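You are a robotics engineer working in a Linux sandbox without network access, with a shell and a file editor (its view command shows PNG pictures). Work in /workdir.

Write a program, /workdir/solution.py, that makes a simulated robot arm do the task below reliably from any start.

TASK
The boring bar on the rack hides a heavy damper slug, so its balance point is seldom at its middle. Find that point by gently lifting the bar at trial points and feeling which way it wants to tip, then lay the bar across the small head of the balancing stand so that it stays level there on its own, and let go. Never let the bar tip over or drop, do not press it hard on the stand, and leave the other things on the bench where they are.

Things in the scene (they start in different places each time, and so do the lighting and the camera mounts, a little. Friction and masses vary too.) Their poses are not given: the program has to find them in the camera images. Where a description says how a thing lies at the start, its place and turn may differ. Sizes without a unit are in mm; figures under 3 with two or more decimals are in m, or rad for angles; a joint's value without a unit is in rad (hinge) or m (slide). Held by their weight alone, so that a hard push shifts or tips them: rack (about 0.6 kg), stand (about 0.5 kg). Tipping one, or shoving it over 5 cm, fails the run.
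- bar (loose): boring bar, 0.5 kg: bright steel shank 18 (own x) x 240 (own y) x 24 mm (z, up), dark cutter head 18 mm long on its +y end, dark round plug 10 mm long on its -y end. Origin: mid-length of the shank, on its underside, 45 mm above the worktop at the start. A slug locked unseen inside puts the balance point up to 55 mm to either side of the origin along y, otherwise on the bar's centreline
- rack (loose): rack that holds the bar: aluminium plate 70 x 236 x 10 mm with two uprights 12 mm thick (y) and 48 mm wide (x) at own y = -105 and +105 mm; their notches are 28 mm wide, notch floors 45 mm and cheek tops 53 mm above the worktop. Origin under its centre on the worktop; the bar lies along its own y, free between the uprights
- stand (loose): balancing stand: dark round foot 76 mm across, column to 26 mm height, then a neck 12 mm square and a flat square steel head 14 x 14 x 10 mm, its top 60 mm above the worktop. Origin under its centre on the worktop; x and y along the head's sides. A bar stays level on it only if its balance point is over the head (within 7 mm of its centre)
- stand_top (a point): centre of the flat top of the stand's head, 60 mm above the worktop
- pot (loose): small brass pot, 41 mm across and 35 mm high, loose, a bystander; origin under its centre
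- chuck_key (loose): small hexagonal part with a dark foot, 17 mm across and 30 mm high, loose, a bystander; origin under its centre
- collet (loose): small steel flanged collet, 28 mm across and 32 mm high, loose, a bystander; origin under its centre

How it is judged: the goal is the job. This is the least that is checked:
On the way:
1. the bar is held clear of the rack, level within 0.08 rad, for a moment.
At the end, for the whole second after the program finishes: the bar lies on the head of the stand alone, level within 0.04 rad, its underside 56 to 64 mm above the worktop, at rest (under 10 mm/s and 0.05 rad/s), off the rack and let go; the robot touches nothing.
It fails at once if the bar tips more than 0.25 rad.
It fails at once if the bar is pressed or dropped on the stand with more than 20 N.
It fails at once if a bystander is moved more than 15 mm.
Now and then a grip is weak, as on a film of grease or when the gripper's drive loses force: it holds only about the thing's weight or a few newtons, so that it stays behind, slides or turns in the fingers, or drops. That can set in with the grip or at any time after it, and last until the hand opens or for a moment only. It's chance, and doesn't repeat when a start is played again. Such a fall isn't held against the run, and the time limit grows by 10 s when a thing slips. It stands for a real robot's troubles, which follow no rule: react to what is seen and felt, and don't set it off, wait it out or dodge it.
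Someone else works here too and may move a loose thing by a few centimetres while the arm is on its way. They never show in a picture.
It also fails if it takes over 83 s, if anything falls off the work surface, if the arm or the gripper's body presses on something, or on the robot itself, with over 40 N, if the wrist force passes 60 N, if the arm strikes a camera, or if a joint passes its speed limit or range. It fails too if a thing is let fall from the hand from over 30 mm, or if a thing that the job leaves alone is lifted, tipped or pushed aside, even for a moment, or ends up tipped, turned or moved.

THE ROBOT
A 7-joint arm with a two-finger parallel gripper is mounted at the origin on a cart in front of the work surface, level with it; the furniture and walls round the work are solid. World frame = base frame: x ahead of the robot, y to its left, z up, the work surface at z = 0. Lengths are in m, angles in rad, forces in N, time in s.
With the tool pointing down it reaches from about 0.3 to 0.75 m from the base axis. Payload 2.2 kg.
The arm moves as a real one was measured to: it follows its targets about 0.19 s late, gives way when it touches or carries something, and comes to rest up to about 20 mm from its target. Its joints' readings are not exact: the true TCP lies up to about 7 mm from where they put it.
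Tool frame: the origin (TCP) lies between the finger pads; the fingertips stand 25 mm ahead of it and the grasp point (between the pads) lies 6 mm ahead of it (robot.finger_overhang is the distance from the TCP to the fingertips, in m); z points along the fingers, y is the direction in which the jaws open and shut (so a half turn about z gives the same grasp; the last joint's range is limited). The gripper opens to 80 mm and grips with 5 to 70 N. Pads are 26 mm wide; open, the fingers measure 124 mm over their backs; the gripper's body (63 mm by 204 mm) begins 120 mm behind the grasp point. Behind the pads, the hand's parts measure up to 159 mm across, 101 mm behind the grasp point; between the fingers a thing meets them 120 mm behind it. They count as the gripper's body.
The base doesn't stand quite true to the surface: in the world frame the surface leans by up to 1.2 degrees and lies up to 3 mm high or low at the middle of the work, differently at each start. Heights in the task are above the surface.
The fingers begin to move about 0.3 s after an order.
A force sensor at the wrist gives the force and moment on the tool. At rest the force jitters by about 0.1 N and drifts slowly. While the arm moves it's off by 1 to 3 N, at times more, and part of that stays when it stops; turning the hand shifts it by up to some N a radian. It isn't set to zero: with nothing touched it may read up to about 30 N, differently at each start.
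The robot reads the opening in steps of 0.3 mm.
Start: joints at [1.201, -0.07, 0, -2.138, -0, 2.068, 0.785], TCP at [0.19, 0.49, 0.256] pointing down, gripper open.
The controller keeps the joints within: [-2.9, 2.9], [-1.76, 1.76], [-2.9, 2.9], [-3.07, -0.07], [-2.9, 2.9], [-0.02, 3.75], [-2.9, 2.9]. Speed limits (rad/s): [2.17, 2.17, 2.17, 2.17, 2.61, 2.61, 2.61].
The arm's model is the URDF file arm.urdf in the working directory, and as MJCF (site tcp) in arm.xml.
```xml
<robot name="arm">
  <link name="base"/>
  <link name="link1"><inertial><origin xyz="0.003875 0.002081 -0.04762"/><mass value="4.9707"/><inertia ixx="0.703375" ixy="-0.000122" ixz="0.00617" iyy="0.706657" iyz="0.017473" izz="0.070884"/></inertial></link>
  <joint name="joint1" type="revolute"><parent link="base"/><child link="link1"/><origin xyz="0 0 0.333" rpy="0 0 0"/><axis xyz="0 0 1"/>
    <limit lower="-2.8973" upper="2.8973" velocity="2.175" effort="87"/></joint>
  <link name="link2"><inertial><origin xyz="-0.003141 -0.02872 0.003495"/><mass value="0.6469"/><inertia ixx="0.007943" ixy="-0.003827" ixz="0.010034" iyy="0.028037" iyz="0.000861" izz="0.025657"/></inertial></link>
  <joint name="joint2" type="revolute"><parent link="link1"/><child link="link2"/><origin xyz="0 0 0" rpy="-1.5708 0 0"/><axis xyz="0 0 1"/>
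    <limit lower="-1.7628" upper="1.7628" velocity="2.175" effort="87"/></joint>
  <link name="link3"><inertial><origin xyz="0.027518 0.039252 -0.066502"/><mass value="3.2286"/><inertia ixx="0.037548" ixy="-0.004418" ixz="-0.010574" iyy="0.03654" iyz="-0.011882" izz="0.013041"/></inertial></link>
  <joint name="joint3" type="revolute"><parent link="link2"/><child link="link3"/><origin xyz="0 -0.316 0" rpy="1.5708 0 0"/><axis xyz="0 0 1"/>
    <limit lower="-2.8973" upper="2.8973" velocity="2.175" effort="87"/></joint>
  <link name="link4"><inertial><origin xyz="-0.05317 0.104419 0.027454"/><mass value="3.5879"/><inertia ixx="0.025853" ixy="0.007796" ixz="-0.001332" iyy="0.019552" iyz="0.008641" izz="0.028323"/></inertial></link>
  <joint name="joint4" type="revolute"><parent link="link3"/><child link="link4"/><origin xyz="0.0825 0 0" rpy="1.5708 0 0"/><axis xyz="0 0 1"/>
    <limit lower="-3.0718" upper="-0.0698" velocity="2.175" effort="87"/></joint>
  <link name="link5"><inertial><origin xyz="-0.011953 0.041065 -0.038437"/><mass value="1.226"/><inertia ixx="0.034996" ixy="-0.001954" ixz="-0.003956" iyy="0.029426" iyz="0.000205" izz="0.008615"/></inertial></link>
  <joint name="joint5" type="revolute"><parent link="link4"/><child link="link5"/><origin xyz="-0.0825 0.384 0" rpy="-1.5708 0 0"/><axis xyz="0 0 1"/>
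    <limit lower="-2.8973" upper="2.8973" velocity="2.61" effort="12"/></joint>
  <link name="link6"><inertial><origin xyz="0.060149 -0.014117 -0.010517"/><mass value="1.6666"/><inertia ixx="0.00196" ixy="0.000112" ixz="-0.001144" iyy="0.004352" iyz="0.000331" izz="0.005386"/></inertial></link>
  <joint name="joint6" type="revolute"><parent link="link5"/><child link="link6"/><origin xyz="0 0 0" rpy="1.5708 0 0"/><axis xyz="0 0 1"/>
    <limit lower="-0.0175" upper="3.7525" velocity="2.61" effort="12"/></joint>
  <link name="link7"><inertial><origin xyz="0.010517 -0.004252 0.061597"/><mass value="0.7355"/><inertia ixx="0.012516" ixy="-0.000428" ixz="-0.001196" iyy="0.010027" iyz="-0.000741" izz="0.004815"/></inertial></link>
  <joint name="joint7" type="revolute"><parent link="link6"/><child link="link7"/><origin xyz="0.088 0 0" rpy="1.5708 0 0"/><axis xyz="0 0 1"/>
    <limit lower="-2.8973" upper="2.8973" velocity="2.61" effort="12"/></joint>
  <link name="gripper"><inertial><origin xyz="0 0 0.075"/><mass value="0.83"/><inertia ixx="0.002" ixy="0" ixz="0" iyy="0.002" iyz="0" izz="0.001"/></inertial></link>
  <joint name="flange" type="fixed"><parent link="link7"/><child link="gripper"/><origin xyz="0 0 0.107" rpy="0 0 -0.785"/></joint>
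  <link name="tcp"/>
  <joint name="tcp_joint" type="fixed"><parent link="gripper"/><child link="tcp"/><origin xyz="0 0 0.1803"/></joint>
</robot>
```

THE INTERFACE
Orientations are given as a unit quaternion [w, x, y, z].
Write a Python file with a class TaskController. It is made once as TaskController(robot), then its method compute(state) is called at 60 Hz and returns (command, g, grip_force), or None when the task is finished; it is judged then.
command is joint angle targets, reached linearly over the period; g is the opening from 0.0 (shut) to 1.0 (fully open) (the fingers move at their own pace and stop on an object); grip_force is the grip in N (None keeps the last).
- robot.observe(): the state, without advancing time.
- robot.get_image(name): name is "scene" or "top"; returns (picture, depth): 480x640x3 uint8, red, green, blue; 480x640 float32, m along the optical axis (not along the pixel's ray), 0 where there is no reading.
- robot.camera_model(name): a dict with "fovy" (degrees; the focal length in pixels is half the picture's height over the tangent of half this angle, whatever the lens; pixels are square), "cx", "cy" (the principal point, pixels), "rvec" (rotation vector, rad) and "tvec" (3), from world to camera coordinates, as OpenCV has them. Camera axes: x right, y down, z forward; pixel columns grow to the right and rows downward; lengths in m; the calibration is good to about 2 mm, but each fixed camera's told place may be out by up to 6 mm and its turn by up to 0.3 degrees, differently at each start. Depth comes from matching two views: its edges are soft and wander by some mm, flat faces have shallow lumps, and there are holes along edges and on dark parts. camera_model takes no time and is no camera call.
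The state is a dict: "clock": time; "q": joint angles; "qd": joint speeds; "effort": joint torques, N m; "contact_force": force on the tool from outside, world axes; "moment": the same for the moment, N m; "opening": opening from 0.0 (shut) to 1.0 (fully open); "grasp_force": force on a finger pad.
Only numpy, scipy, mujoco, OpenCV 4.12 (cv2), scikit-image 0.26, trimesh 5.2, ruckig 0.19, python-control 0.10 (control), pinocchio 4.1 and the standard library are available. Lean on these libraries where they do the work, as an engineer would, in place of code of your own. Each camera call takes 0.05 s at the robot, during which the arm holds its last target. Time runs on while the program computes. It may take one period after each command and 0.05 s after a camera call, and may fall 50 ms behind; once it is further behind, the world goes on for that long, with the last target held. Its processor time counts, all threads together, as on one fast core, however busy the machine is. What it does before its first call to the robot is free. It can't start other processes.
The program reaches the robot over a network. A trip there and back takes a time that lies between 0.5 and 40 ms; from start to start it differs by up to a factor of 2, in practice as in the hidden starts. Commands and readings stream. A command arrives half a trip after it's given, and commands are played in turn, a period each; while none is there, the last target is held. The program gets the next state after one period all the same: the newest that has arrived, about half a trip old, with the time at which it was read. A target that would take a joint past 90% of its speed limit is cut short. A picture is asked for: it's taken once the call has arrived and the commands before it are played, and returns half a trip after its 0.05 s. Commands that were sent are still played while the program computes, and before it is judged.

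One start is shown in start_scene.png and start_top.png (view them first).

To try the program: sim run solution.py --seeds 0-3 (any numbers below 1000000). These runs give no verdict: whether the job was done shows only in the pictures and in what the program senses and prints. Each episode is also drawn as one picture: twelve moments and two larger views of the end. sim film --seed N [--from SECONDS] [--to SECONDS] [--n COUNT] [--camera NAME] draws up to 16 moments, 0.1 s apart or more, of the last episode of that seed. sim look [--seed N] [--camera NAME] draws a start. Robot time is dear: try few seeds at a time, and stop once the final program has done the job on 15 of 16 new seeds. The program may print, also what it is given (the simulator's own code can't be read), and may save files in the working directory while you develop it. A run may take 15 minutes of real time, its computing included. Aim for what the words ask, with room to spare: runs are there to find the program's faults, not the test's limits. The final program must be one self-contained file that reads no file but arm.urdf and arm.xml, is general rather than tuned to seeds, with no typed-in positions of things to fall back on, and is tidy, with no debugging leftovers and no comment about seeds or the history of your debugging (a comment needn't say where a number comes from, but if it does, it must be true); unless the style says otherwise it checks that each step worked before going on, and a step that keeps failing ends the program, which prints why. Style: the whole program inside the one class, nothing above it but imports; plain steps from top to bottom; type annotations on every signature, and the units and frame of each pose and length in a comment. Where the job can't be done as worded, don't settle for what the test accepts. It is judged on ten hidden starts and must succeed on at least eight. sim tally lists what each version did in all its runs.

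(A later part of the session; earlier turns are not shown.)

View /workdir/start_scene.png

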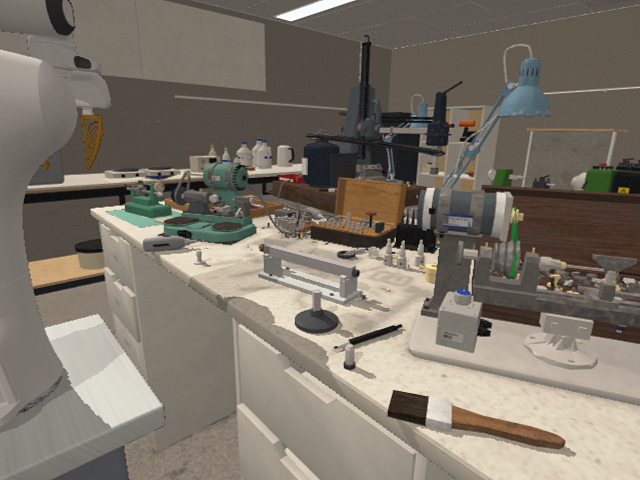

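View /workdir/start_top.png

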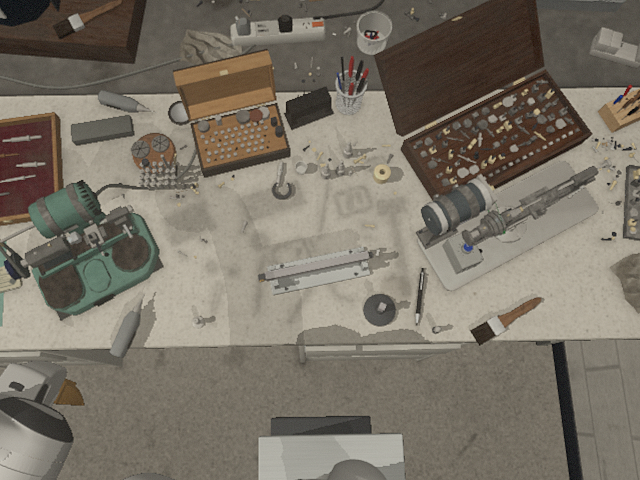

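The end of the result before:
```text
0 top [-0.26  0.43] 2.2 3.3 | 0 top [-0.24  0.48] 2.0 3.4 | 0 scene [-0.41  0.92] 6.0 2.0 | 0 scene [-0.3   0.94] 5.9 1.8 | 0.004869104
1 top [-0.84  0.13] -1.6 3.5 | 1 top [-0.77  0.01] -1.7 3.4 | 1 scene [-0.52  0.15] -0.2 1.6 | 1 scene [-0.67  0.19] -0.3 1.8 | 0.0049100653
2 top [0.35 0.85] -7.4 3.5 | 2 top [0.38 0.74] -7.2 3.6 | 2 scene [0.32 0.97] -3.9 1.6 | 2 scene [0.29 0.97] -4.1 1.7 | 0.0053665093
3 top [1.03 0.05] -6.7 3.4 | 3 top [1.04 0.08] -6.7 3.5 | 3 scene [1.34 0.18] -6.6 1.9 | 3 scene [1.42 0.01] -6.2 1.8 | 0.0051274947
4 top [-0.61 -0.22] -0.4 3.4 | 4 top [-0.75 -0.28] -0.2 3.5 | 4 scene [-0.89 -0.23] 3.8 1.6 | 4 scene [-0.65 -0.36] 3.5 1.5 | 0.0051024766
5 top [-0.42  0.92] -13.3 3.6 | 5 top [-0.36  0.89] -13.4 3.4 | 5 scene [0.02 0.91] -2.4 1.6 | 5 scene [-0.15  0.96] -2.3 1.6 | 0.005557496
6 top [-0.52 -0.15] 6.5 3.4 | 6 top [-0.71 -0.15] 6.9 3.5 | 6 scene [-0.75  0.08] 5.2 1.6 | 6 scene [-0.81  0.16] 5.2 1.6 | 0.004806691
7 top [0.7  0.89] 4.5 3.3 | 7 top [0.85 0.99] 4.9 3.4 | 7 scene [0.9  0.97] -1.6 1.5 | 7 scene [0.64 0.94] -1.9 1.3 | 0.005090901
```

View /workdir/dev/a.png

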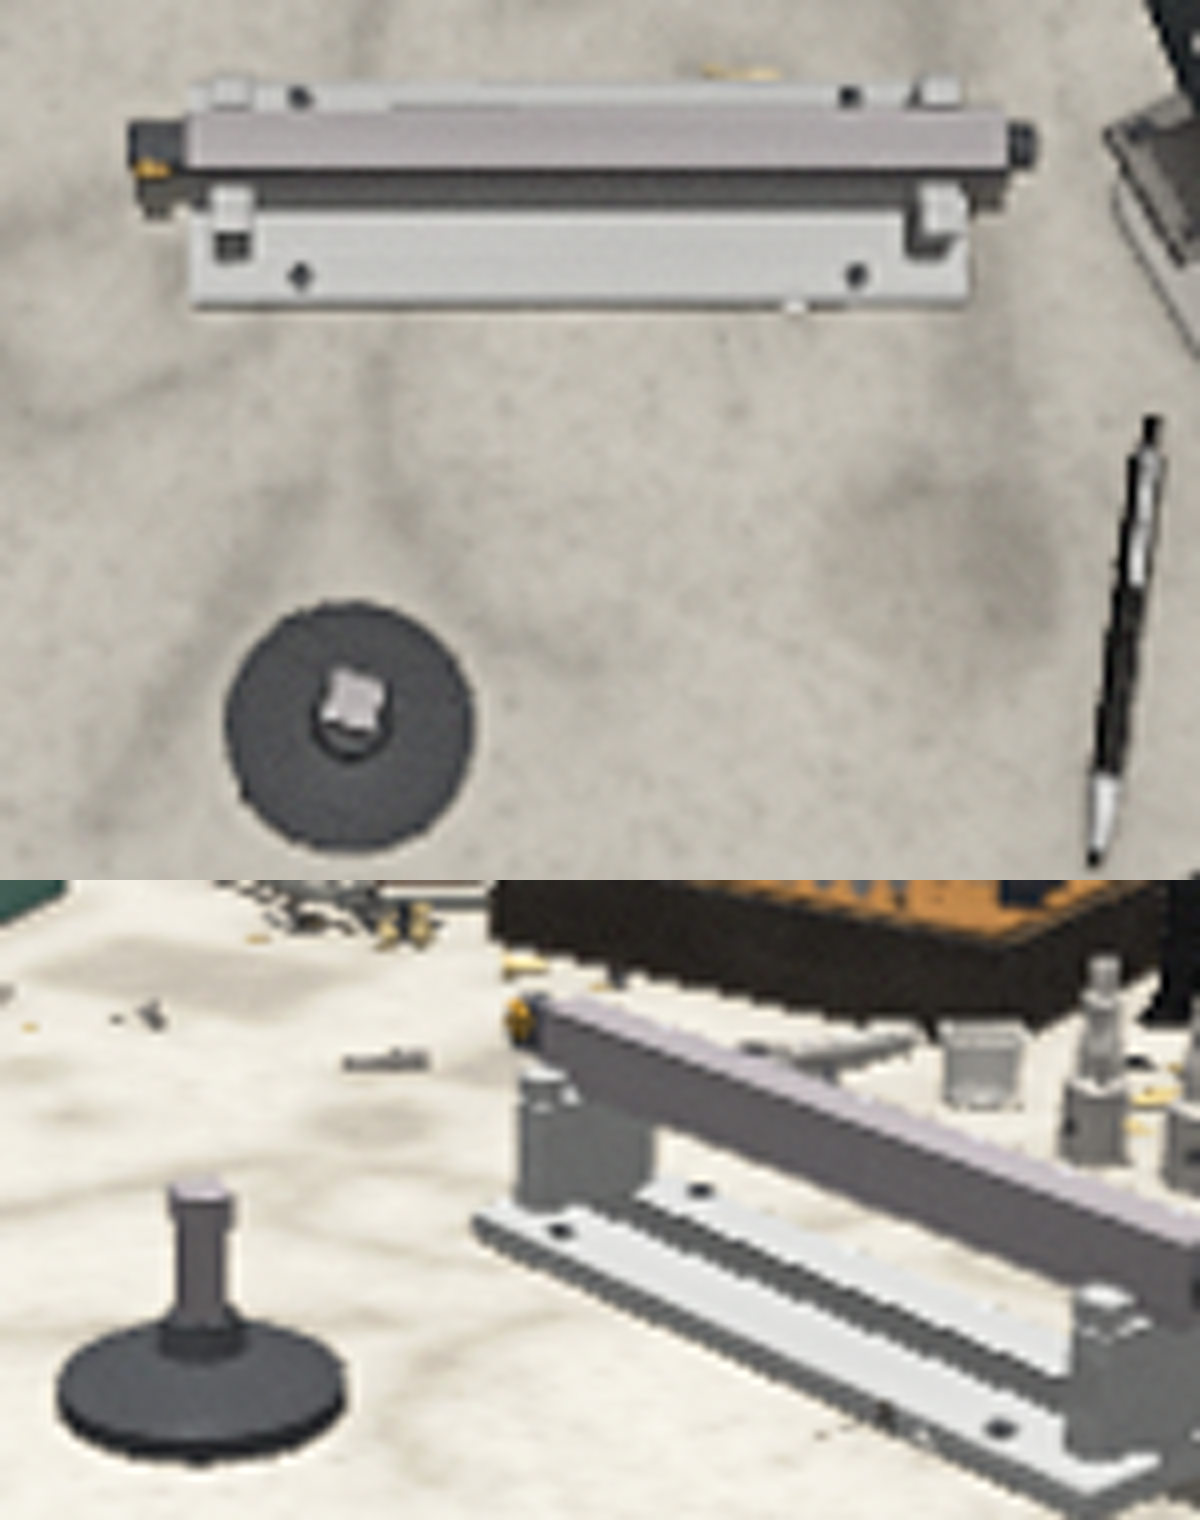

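```bash
cd /workdir/dev; cat > exp.py <<'E'
import numpy as np, pickle, cv2, mujoco
from scipy.spatial.transform import Rotation as Rot
class TaskController:
    def __init__(self, robot):
        self.m=mujoco.MjModel.from_xml_path('arm.xml');self.d=mujoco.MjData(self.m)
        self.r=robot;self.s=robot.observe();self.q=self.s['q'].copy();self.g=1.;self.f=40.
        self.log=[];self.pics=[];self.tag='';self.job=self.run()
        self.p,R=self.fk(self.q);self.yaw=np.arctan2(R[1,0],R[0,0]);self.corr=np.zeros(7);self.ki=0
        self.cam={n:robot.camera_model(n) for n in('top','scene')}
    def fk(self,q):
        self.d.qpos[:]=q;mujoco.mj_kinematics(self.m,self.d);mujoco.mj_comPos(self.m,self.d)
        return self.d.site_xpos[0].copy(),self.d.site_xmat[0].reshape(3,3).copy()
    def ik(self,p,yaw):
        Rt=Rot.from_euler('xz',[np.pi,yaw]).as_matrix();J=np.zeros((6,7))
        for _ in range(3):
            c,R=self.fk(self.q);mujoco.mj_jacSite(self.m,self.d,J[:3],J[3:],0)
            e=np.r_[p-c,Rot.from_matrix(Rt@R.T).as_rotvec()]
            k=[0,1,3,4,5,6];self.q[k]+=np.linalg.solve(J[:,k],e)
    def compute(self,s):
        self.s=s
        try: next(self.job)
        except StopIteration:
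            pickle.dump(dict(log=self.log,pics=self.pics,cam=self.cam),open(f'/workdir/dev/e_{int(abs(self.cam["top"]["tvec"][0])*1e7)}.pkl','wb'));return None
        self.ik(self.p,self.yaw)
        self.corr+=self.ki/60*(self.q-s['q'])
        p,R=self.fk(s['q'])
        self.log.append(dict(s,p=p,R=R,pt=self.p.copy(),yaw=self.yaw,tag=self.tag,qc=self.q+self.corr,qi=self.q.copy(),g=self.g))
        return self.q+self.corr,self.g,self.f
    def move(self,p,yaw,T):
        p0,y0=self.p.copy(),self.yaw;n=int(T*60)
        for i in range(1,n+1):
            t=i/n;a=t**3*(10-15*t+6*t*t);self.p=p0+a*(np.array(p)-p0);self.yaw=y0+a*(yaw-y0);yield
    def wait(self,T,ki=0):
        self.ki=ki
        for i in range(int(T*60)):yield
        self.ki=0
    def snap(self):
        self.pics.append(dict(tag=self.tag,s=self.s,pose=self.fk(self.s['q']),**{n:self.r.get_image(n) for n in self.cam}))
    def run(self):
        self.snap();im,dep=self.pics[0]['top'];m=self.cam['top']
        f=240/np.tan(np.radians(m['fovy'])/2);v,u=np.mgrid[:480,:640];R=cv2.Rodrigues(np.array(m['rvec']))[0]
        P=(np.stack([(u-m['cx'])/f*dep,(v-m['cy'])/f*dep,dep],-1)-m['tvec'])@R
        Q=P[(dep>0)&(P[...,0]>.4)&(P[...,0]<.75)&(abs(P[...,1])<.3)&(abs(P[...,2])<.04)]
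        A=np.c_[Q[:,:2],np.ones(len(Q))];w=abs(Q[:,2]-np.median(Q[:,2]))<.01
        for _ in range(6):
            c=np.linalg.lstsq(A[w],Q[w,2],rcond=None)[0];r=Q[:,2]-A@c;w=abs(r)<2.2*r[w].std()
        H=P[...,2]-P[...,:2]@c[:2]-c[2]
        n,lab,st,_=cv2.connectedComponentsWithStats(((H>.052)&(H<.09)&(dep>0)).astype(np.uint8))
        for k in range(1,n):
            if st[k,4]<300:continue
            X=P[lab==k];e,V=np.linalg.eigh(np.cov(X[:,:2].T))
            if .065<e[1]**.5<.09 and e[0]**.5<.01: b=X.mean(0);ax=V[:,1]*np.sign(V[1,1])
        g=cv2.cvtColor(im,cv2.COLOR_RGB2GRAY).astype(np.float32)
        K=np.zeros((45,45),np.float32);cv2.circle(K,(22,22),15,-1,-1)
        sc=cv2.matchTemplate(g,K,cv2.TM_CCOEFF_NORMED);sc[abs(H[22:-22,22:-22]-.03)>.04]=0
        v0,u0=np.array(np.unravel_index(sc.argmax(),sc.shape))+22
        o=-R.T@m['tvec'];ray=R.T@[(u0-m['cx'])/f,(v0-m['cy'])/f,1];st=o+ray*(0.006-o[2])/ray[2]
        print(b,ax,st,sc.max())
        yaw=np.arctan2(ax[1],ax[0])
        if yaw-self.yaw>np.pi/2:yaw-=np.pi
        print(self.yaw,yaw)
        z0=c[:2]@(b[:2]-[.55,0])
        self.tag='go';yield from self.move([b[0],b[1],.16],yaw,2.5);yield from self.wait(1);self.tag='int';yield from self.wait(1.5,2);self.snap()
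        self.g=.6
        self.tag='down';yield from self.move([b[0],b[1],z0+.072],yaw,1.5);yield from self.wait(.5);yield from self.wait(1,2);yield from self.wait(1);self.snap()
        self.tag='close';self.g=0;self.f=60;yield from self.wait(2.5)
        self.tag='lift';yield from self.move(self.p+[0,0,.016],yaw,1);yield from self.wait(2);self.snap()
        self.tag='lower';yield from self.move(self.p-[0,0,.016],yaw,1);yield from self.wait(1.5)
        self.tag='lift2';yield from self.move(self.p+[0,0,.016],yaw,1);yield from self.wait(1.5)
        self.tag='up';yield from self.move(self.p+[0,0,.03],yaw,1);yield from self.wait(1.5);self.snap()
        self.tag='dn';yield from self.move(self.p-[0,0,.01],yaw,1);yield from self.wait(1.5)
        self.tag='over';yield from self.move([st[0],st[1],self.p[2]],yaw,2);yield from self.wait(.5);yield from self.wait(1.5,2);yield from self.wait(1);self.snap()
        self.tag='touch';F0=self.s['contact_force'][2]
        for i in range(400):
            self.p[2]-=.006/60;yield
            if self.s['contact_force'][2]-F0>7:break
        yield from self.wait(1.5);self.snap()
        self.tag='off';yield from self.move(self.p+[0,0,.012],yaw,1);yield from self.wait(1.5)
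E
cd ..; sim run dev/exp.py --seeds 3; ls dev pics
cat > dev/pl.py <<'E'
import sys,pickle,numpy as np
import matplotlib;matplotlib.use('Agg');import matplotlib.pyplot as plt
E
python dev/pl.py
```

```text
seed 3: ran (42.83 s, 0.07 s of it while the program computed)
  peaks (forces smoothed over 0.04 s; joint_speed as a share of its limit): {'wrist_N': 5.28, 'joint_speed': 0.54}; upsets: ['stand was moved 25 mm at 1.6 s']
  printed:
    [ 0.59272381 -0.06914189  0.05453924] [0.01744287 0.99984786] [0.42724519 0.00849383 0.006     ] 0.87317866
    1.2009751313054713 1.5533525677419229
seed 3 drawn, picture: /workdir/pics/film_9_3.png
1 run
dev:
a.png
b.png
c.png
e_461932.pkl
exp.py
g0.pkl
g1.pkl
g2.pkl
g3.pkl
g4.pkl
g5.pkl
g6.pkl
g7.pkl
grab.py
v.py
v2.py

pics:
film_9_3.png
```

```bash
cd /workdir/dev; cat >> pl.py <<'E'
from scipy.spatial.transform import Rotation as Rot
d=pickle.load(open(sys.argv[1],'rb'));L=d['log'];A=lambda k:np.array([l[k] for l in L]);t=A('clock')
t0=float(sys.argv[2]) if len(sys.argv)>2 else 0;t1=float(sys.argv[3]) if len(sys.argv)>3 else 999
L=[l for l in L if t0<=l['clock']<=t1];t=A('clock')
fig,ax=plt.subplots(7,1,figsize=(18,17),sharex=True)
ax[0].plot(t,(A('p')-A('pt'))*1e3);ax[0].set_ylim(-15,15);ax[0].set_ylabel('p-pt')
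ax[1].plot(t,A('p')[:,2]*1e3,t,A('pt')[:,2]*1e3)
ax[2].plot(t,A('contact_force')-L[0]['contact_force']);ax[2].set_ylabel('F')
ax[3].plot(t,A('moment')-L[0]['moment']);ax[3].set_ylabel('M')
ax[4].plot(t,A('R')[:,:2,2]);ax[4].set_ylabel('tilt')
ax[5].plot(t,A('opening')*80,t,A('grasp_force'))
ax[6].plot(t,(A('qc')-A('q')));ax[6].set_ylim(-.03,.03);ax[6].legend(range(1,8))
for i in range(1,len(L)):
    if L[i]['tag']!=L[i-1]['tag']:
        for a in ax:a.axvline(t[i],c='k',lw=.5)
        ax[0].text(t[i],15,L[i]['tag'],rotation=45)
for a in ax:a.grid()
plt.tight_layout();plt.savefig('a.png',dpi=90)
import cv2
if 'pics' in d and d['pics']: cv2.imwrite('b.png',np.vstack([np.hstack([p['top'][0],p['scene'][0]])[60:420] for p in d['pics'][1:6]])[...,::-1])
E
python pl.py e_461932.pkl
```

View /workdir/dev/a.png

View /workdir/dev/b.png

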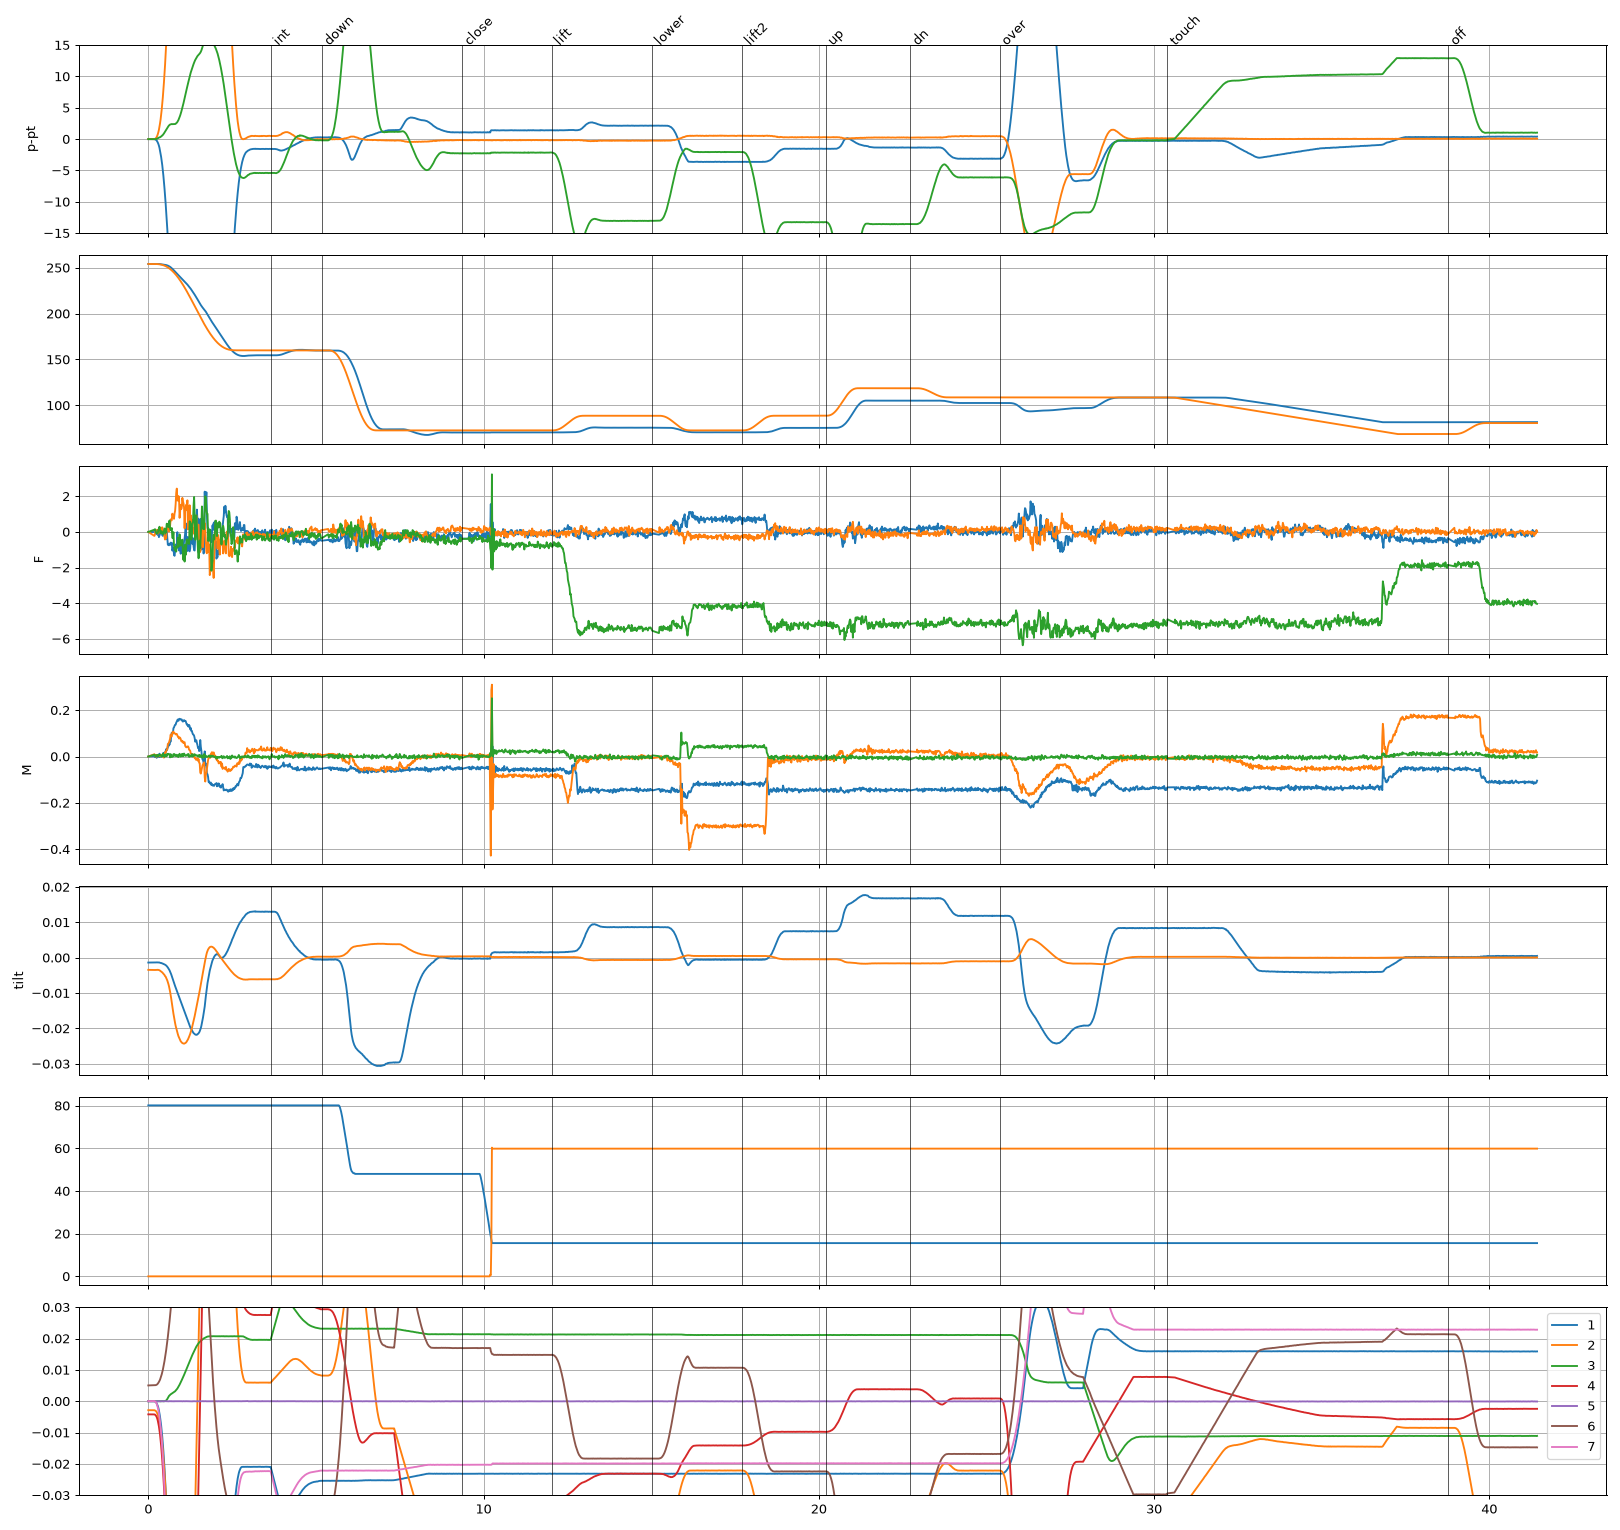

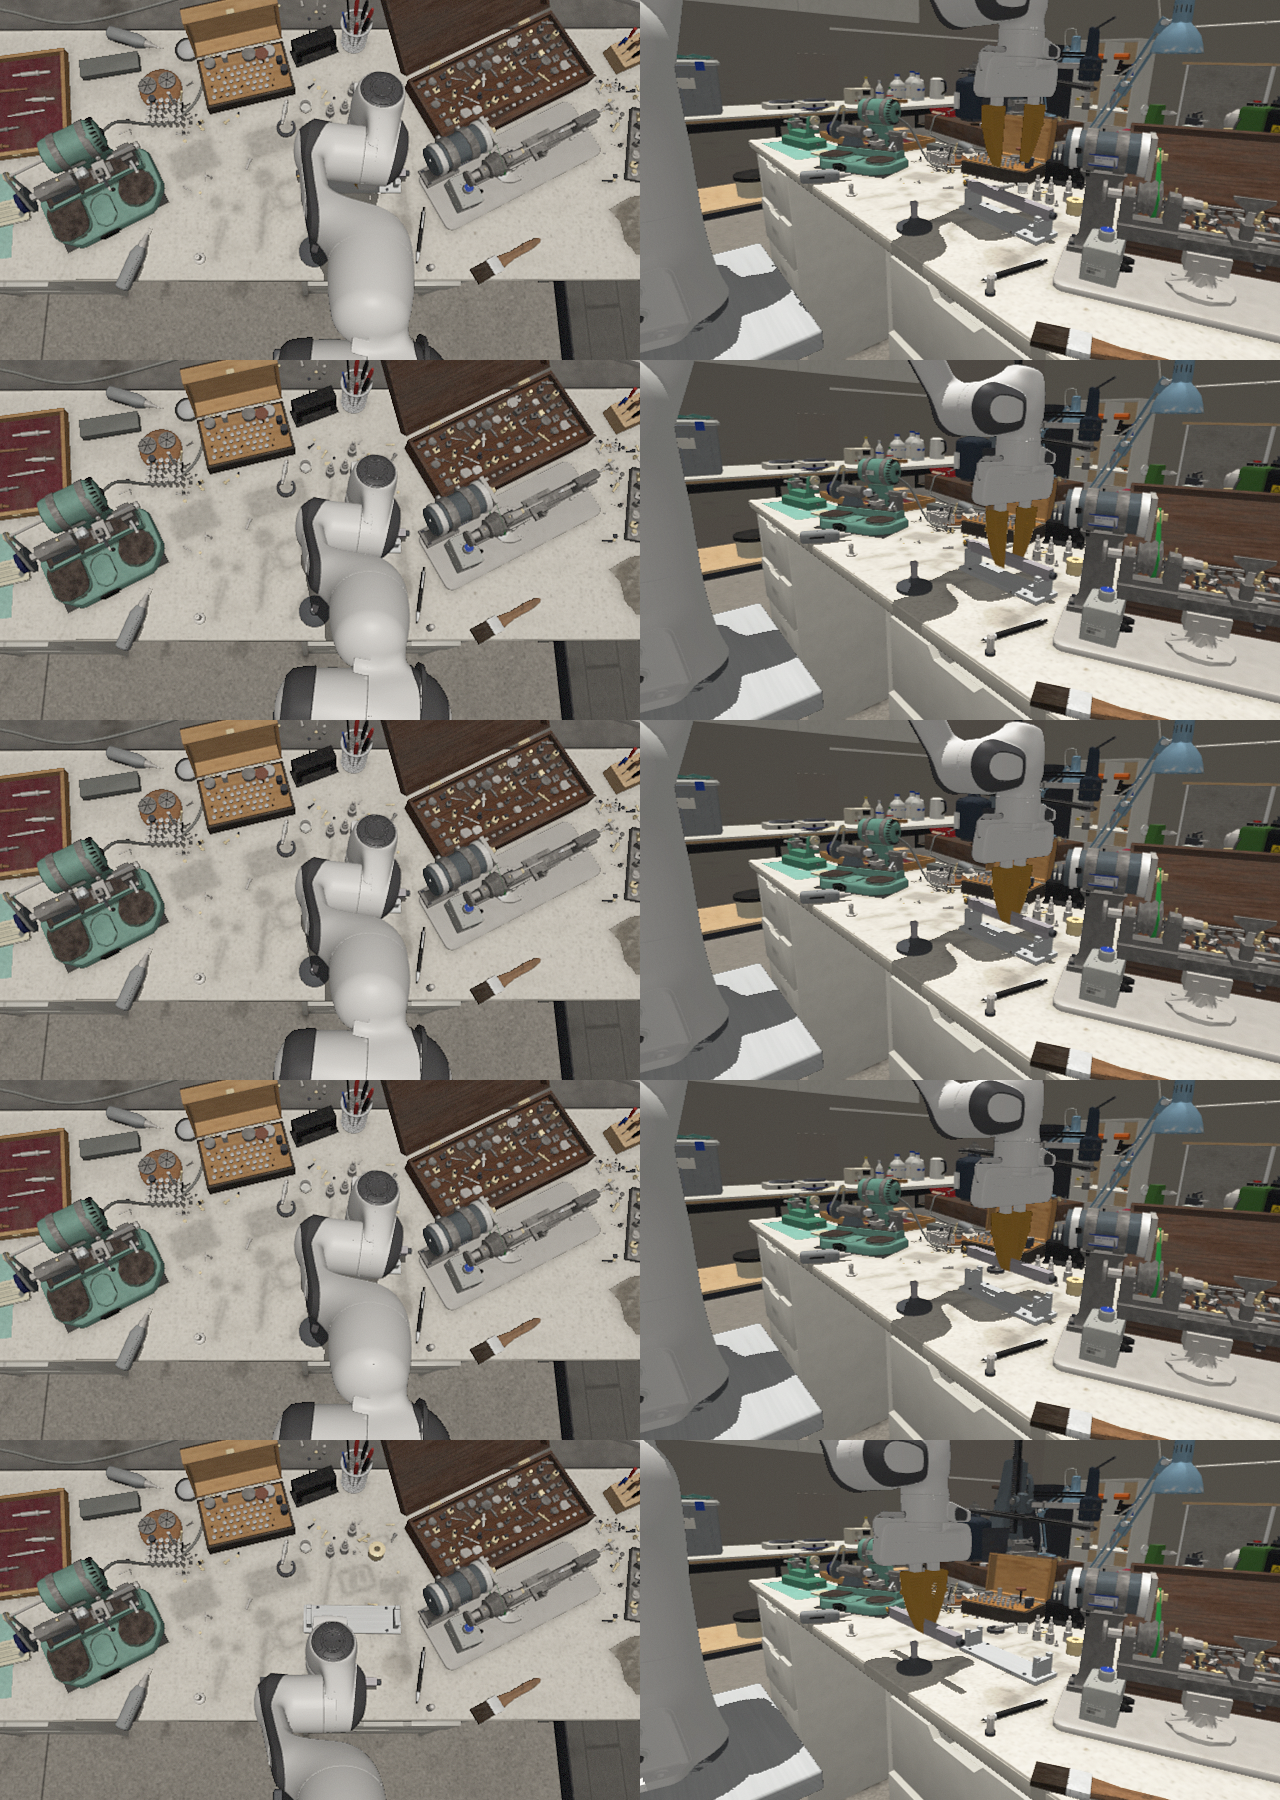

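```bash
cd /workdir/dev; cat > id.py <<'E'
import pickle,numpy as np,mujoco
import matplotlib;matplotlib.use('Agg');import matplotlib.pyplot as plt
np.set_printoptions(precision=4,suppress=True,linewidth=170)
d=pickle.load(open('e_461932.pkl','rb'));L=d['log'];A=lambda k:np.array([l[k] for l in L]);t=A('clock')
q,qd,qc,ef=A('q'),A('qd'),A('qc'),A('effort')
m=mujoco.MjModel.from_xml_path('../arm.xml');D=mujoco.MjData(m);G=[]
for x in q:
    D.qpos[:]=x;mujoco.mj_forward(m,D);G.append(D.qfrc_bias.copy())
G=np.array(G)
fig,ax=plt.subplots(7,3,figsize=(20,17))
for j in range(7):
    ax[j,0].plot(qd[:,j],(qc-q)[:,j],'.-',lw=.3,ms=2);ax[j,0].grid()
    ax[j,1].plot(t,(qc-q)[:,j],t,qd[:,j]*.2);ax[j,1].set_ylim(-.06,.06);ax[j,1].grid()
    ax[j,2].plot(t,(ef-G)[:,j]);ax[j,2].grid()
    w=(abs(qd[:,j])>.02)&(t<11.9)
    if w.sum()>10:
      qdd=np.gradient(qd[:,j],t)
      best=[]
      for k in range(0,8):
        y=(np.roll(qc[:,j],k)-q[:,j])[w];X=np.c_[qd[w,j],np.sign(qd[w,j]),qdd[w],np.ones(w.sum())];c=np.linalg.lstsq(X,y,rcond=None)[0];best.append((np.std(y-X@c),k,c))
      print(j,min(best,key=lambda a:a[0]))
plt.tight_layout();plt.savefig('a.png',dpi=85)
F,M,R=A('contact_force'),A('moment'),A('R')
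for a,b in[(0,.2),(3.1,3.5),(4.8,5.2),(7.0,7.3),(8.6,9.2),(10.6,11.9),(13.6,14.9),(16.5,17.6),(19.2,20.1),(21.6,22.5),(24.3,25.3),(27.5,27.9),(29.2,30.3),(34,36.5),(37.6,38.7),(40.2,41.3)]:
    w=(t>=a)&(t<b);print(a,F[w].mean(0),M[w].mean(0),R[w].mean(0)[:2,2],A('p')[w].mean(0),M[w].std(0))
print(np.diff(t)[:30])
E
python id.py
```

View /workdir/dev/a.png

```text
0 (np.float64(0.0018430087810567236), 1, array([ 0.2123,  0.0124,  0.0225, -0.0124]))
1 (np.float64(0.0066006901955405), 7, array([ 0.1959,  0.0145,  0.0137, -0.0204]))
2 (np.float64(0.0024774118301735307), 0, array([0.0682, 0.0081, 0.0397, 0.0205]))
3 (np.float64(0.007177642637398458), 7, array([0.1676, 0.0258, 0.0107, 0.0008]))
5 (np.float64(0.006574757026194577), 7, array([ 0.11  ,  0.0265,  0.011 , -0.0096]))
6 (np.float64(0.0009831821247816878), 7, array([ 0.1237,  0.0119,  0.0069, -0.0119]))
0 [ 3.4804 -0.0699  0.4992] [ 0.0025 -0.0445 -0.0235] [-0.0014 -0.0035] [0.1897 0.4893 0.2541] [0.0009 0.0049 0.004 ]
3.1 [ 3.4646 -0.1481  0.128 ] [-0.0404 -0.0204 -0.0286] [ 0.013  -0.0061] [ 0.5912 -0.0686  0.1546] [0.004  0.0056 0.0033]
4.8 [2.9362 0.1403 0.216 ] [-0.0509 -0.0431 -0.026 ] [-0.0004  0.0002] [ 0.593  -0.0692  0.1599] [0.0029 0.0033 0.0046]
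7.0 [ 3.1729 -0.1381  0.1764] [-0.0599 -0.1008 -0.0279] [-0.0299  0.0039] [ 0.5941 -0.0693  0.0739] [0.0031 0.0061 0.0044]
8.6 [ 3.2601  0.176  -0.0409] [-0.049  -0.0427 -0.0258] [-0.0001  0.0003] [ 0.594  -0.0693  0.0705] [0.0046 0.0043 0.0039]
10.6 [ 3.4061 -0.0334 -0.3108] [-0.0546 -0.1326 -0.0058] [0.0015 0.0002] [ 0.5941 -0.0693  0.0706] [0.0046 0.0041 0.0041]
13.6 [ 3.3964  0.1317 -4.9873] [-0.1434 -0.0532 -0.0308] [ 0.0086 -0.0006] [ 0.5949 -0.0694  0.0757] [0.0042 0.0049 0.004 ]
16.5 [ 4.195  -0.2389 -3.7505] [-0.1173 -0.3503  0.0151] [-0.0006  0.0005] [ 0.5891 -0.0686  0.0706] [0.0043 0.0044 0.0038]
19.2 [ 3.4491  0.0835 -4.7875] [-0.1427 -0.059  -0.0312] [ 0.0075 -0.0005] [ 0.5912 -0.0688  0.0755] [0.004  0.0059 0.004 ]
21.6 [ 3.5632 -0.1105 -4.7651] [-0.1433 -0.0276 -0.0325] [ 0.0168 -0.0016] [ 0.5914 -0.0689  0.1052] [0.0035 0.0046 0.0038]
24.3 [ 3.4891  0.1786 -4.6873] [-0.1412 -0.0443 -0.0318] [ 0.0118 -0.001 ] [ 0.5896 -0.0687  0.1026] [0.0043 0.005  0.0037]
27.5 [ 3.324  -0.0194 -5.1061] [-0.133  -0.1431 -0.0297] [-0.0199 -0.0017] [0.4207 0.0029 0.0969] [0.0117 0.0198 0.0034]
29.2 [ 3.5038  0.2177 -4.781 ] [-0.1359 -0.0562 -0.0312] [0.0084 0.0002] [0.427  0.0086 0.1085] [0.0044 0.0049 0.0041]
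34 [ 3.526   0.125  -4.6512] [-0.1338 -0.1003 -0.0318] [-0.0041 -0.    ] [0.4258 0.0085 0.0909] [0.0049 0.005  0.0045]
37.6 [ 3.0067  0.0635 -1.4556] [-0.0513  0.1227 -0.0163] [0.0002 0.    ] [0.4276 0.0085 0.0816] [0.0043 0.0042 0.0043]
40.2 [ 3.3818  0.0201 -3.5433] [-0.109  -0.0281 -0.0276] [0.0005 0.0001] [0.4276 0.0086 0.0817] [0.0033 0.0041 0.0047]
[0.1833 0.0167 0.0167 0.0166 0.0167 0.0167 0.0166 0.0167 0.0167 0.0166 0.0167 0.0167 0.0166 0.0167 0.0167 0.0166 0.0167 0.0167 0.0166 0.0167 0.0167 0.0166 0.0167 0.0167
 0.0166 0.0167 0.0167 0.0166 0.0167 0.0167]
```

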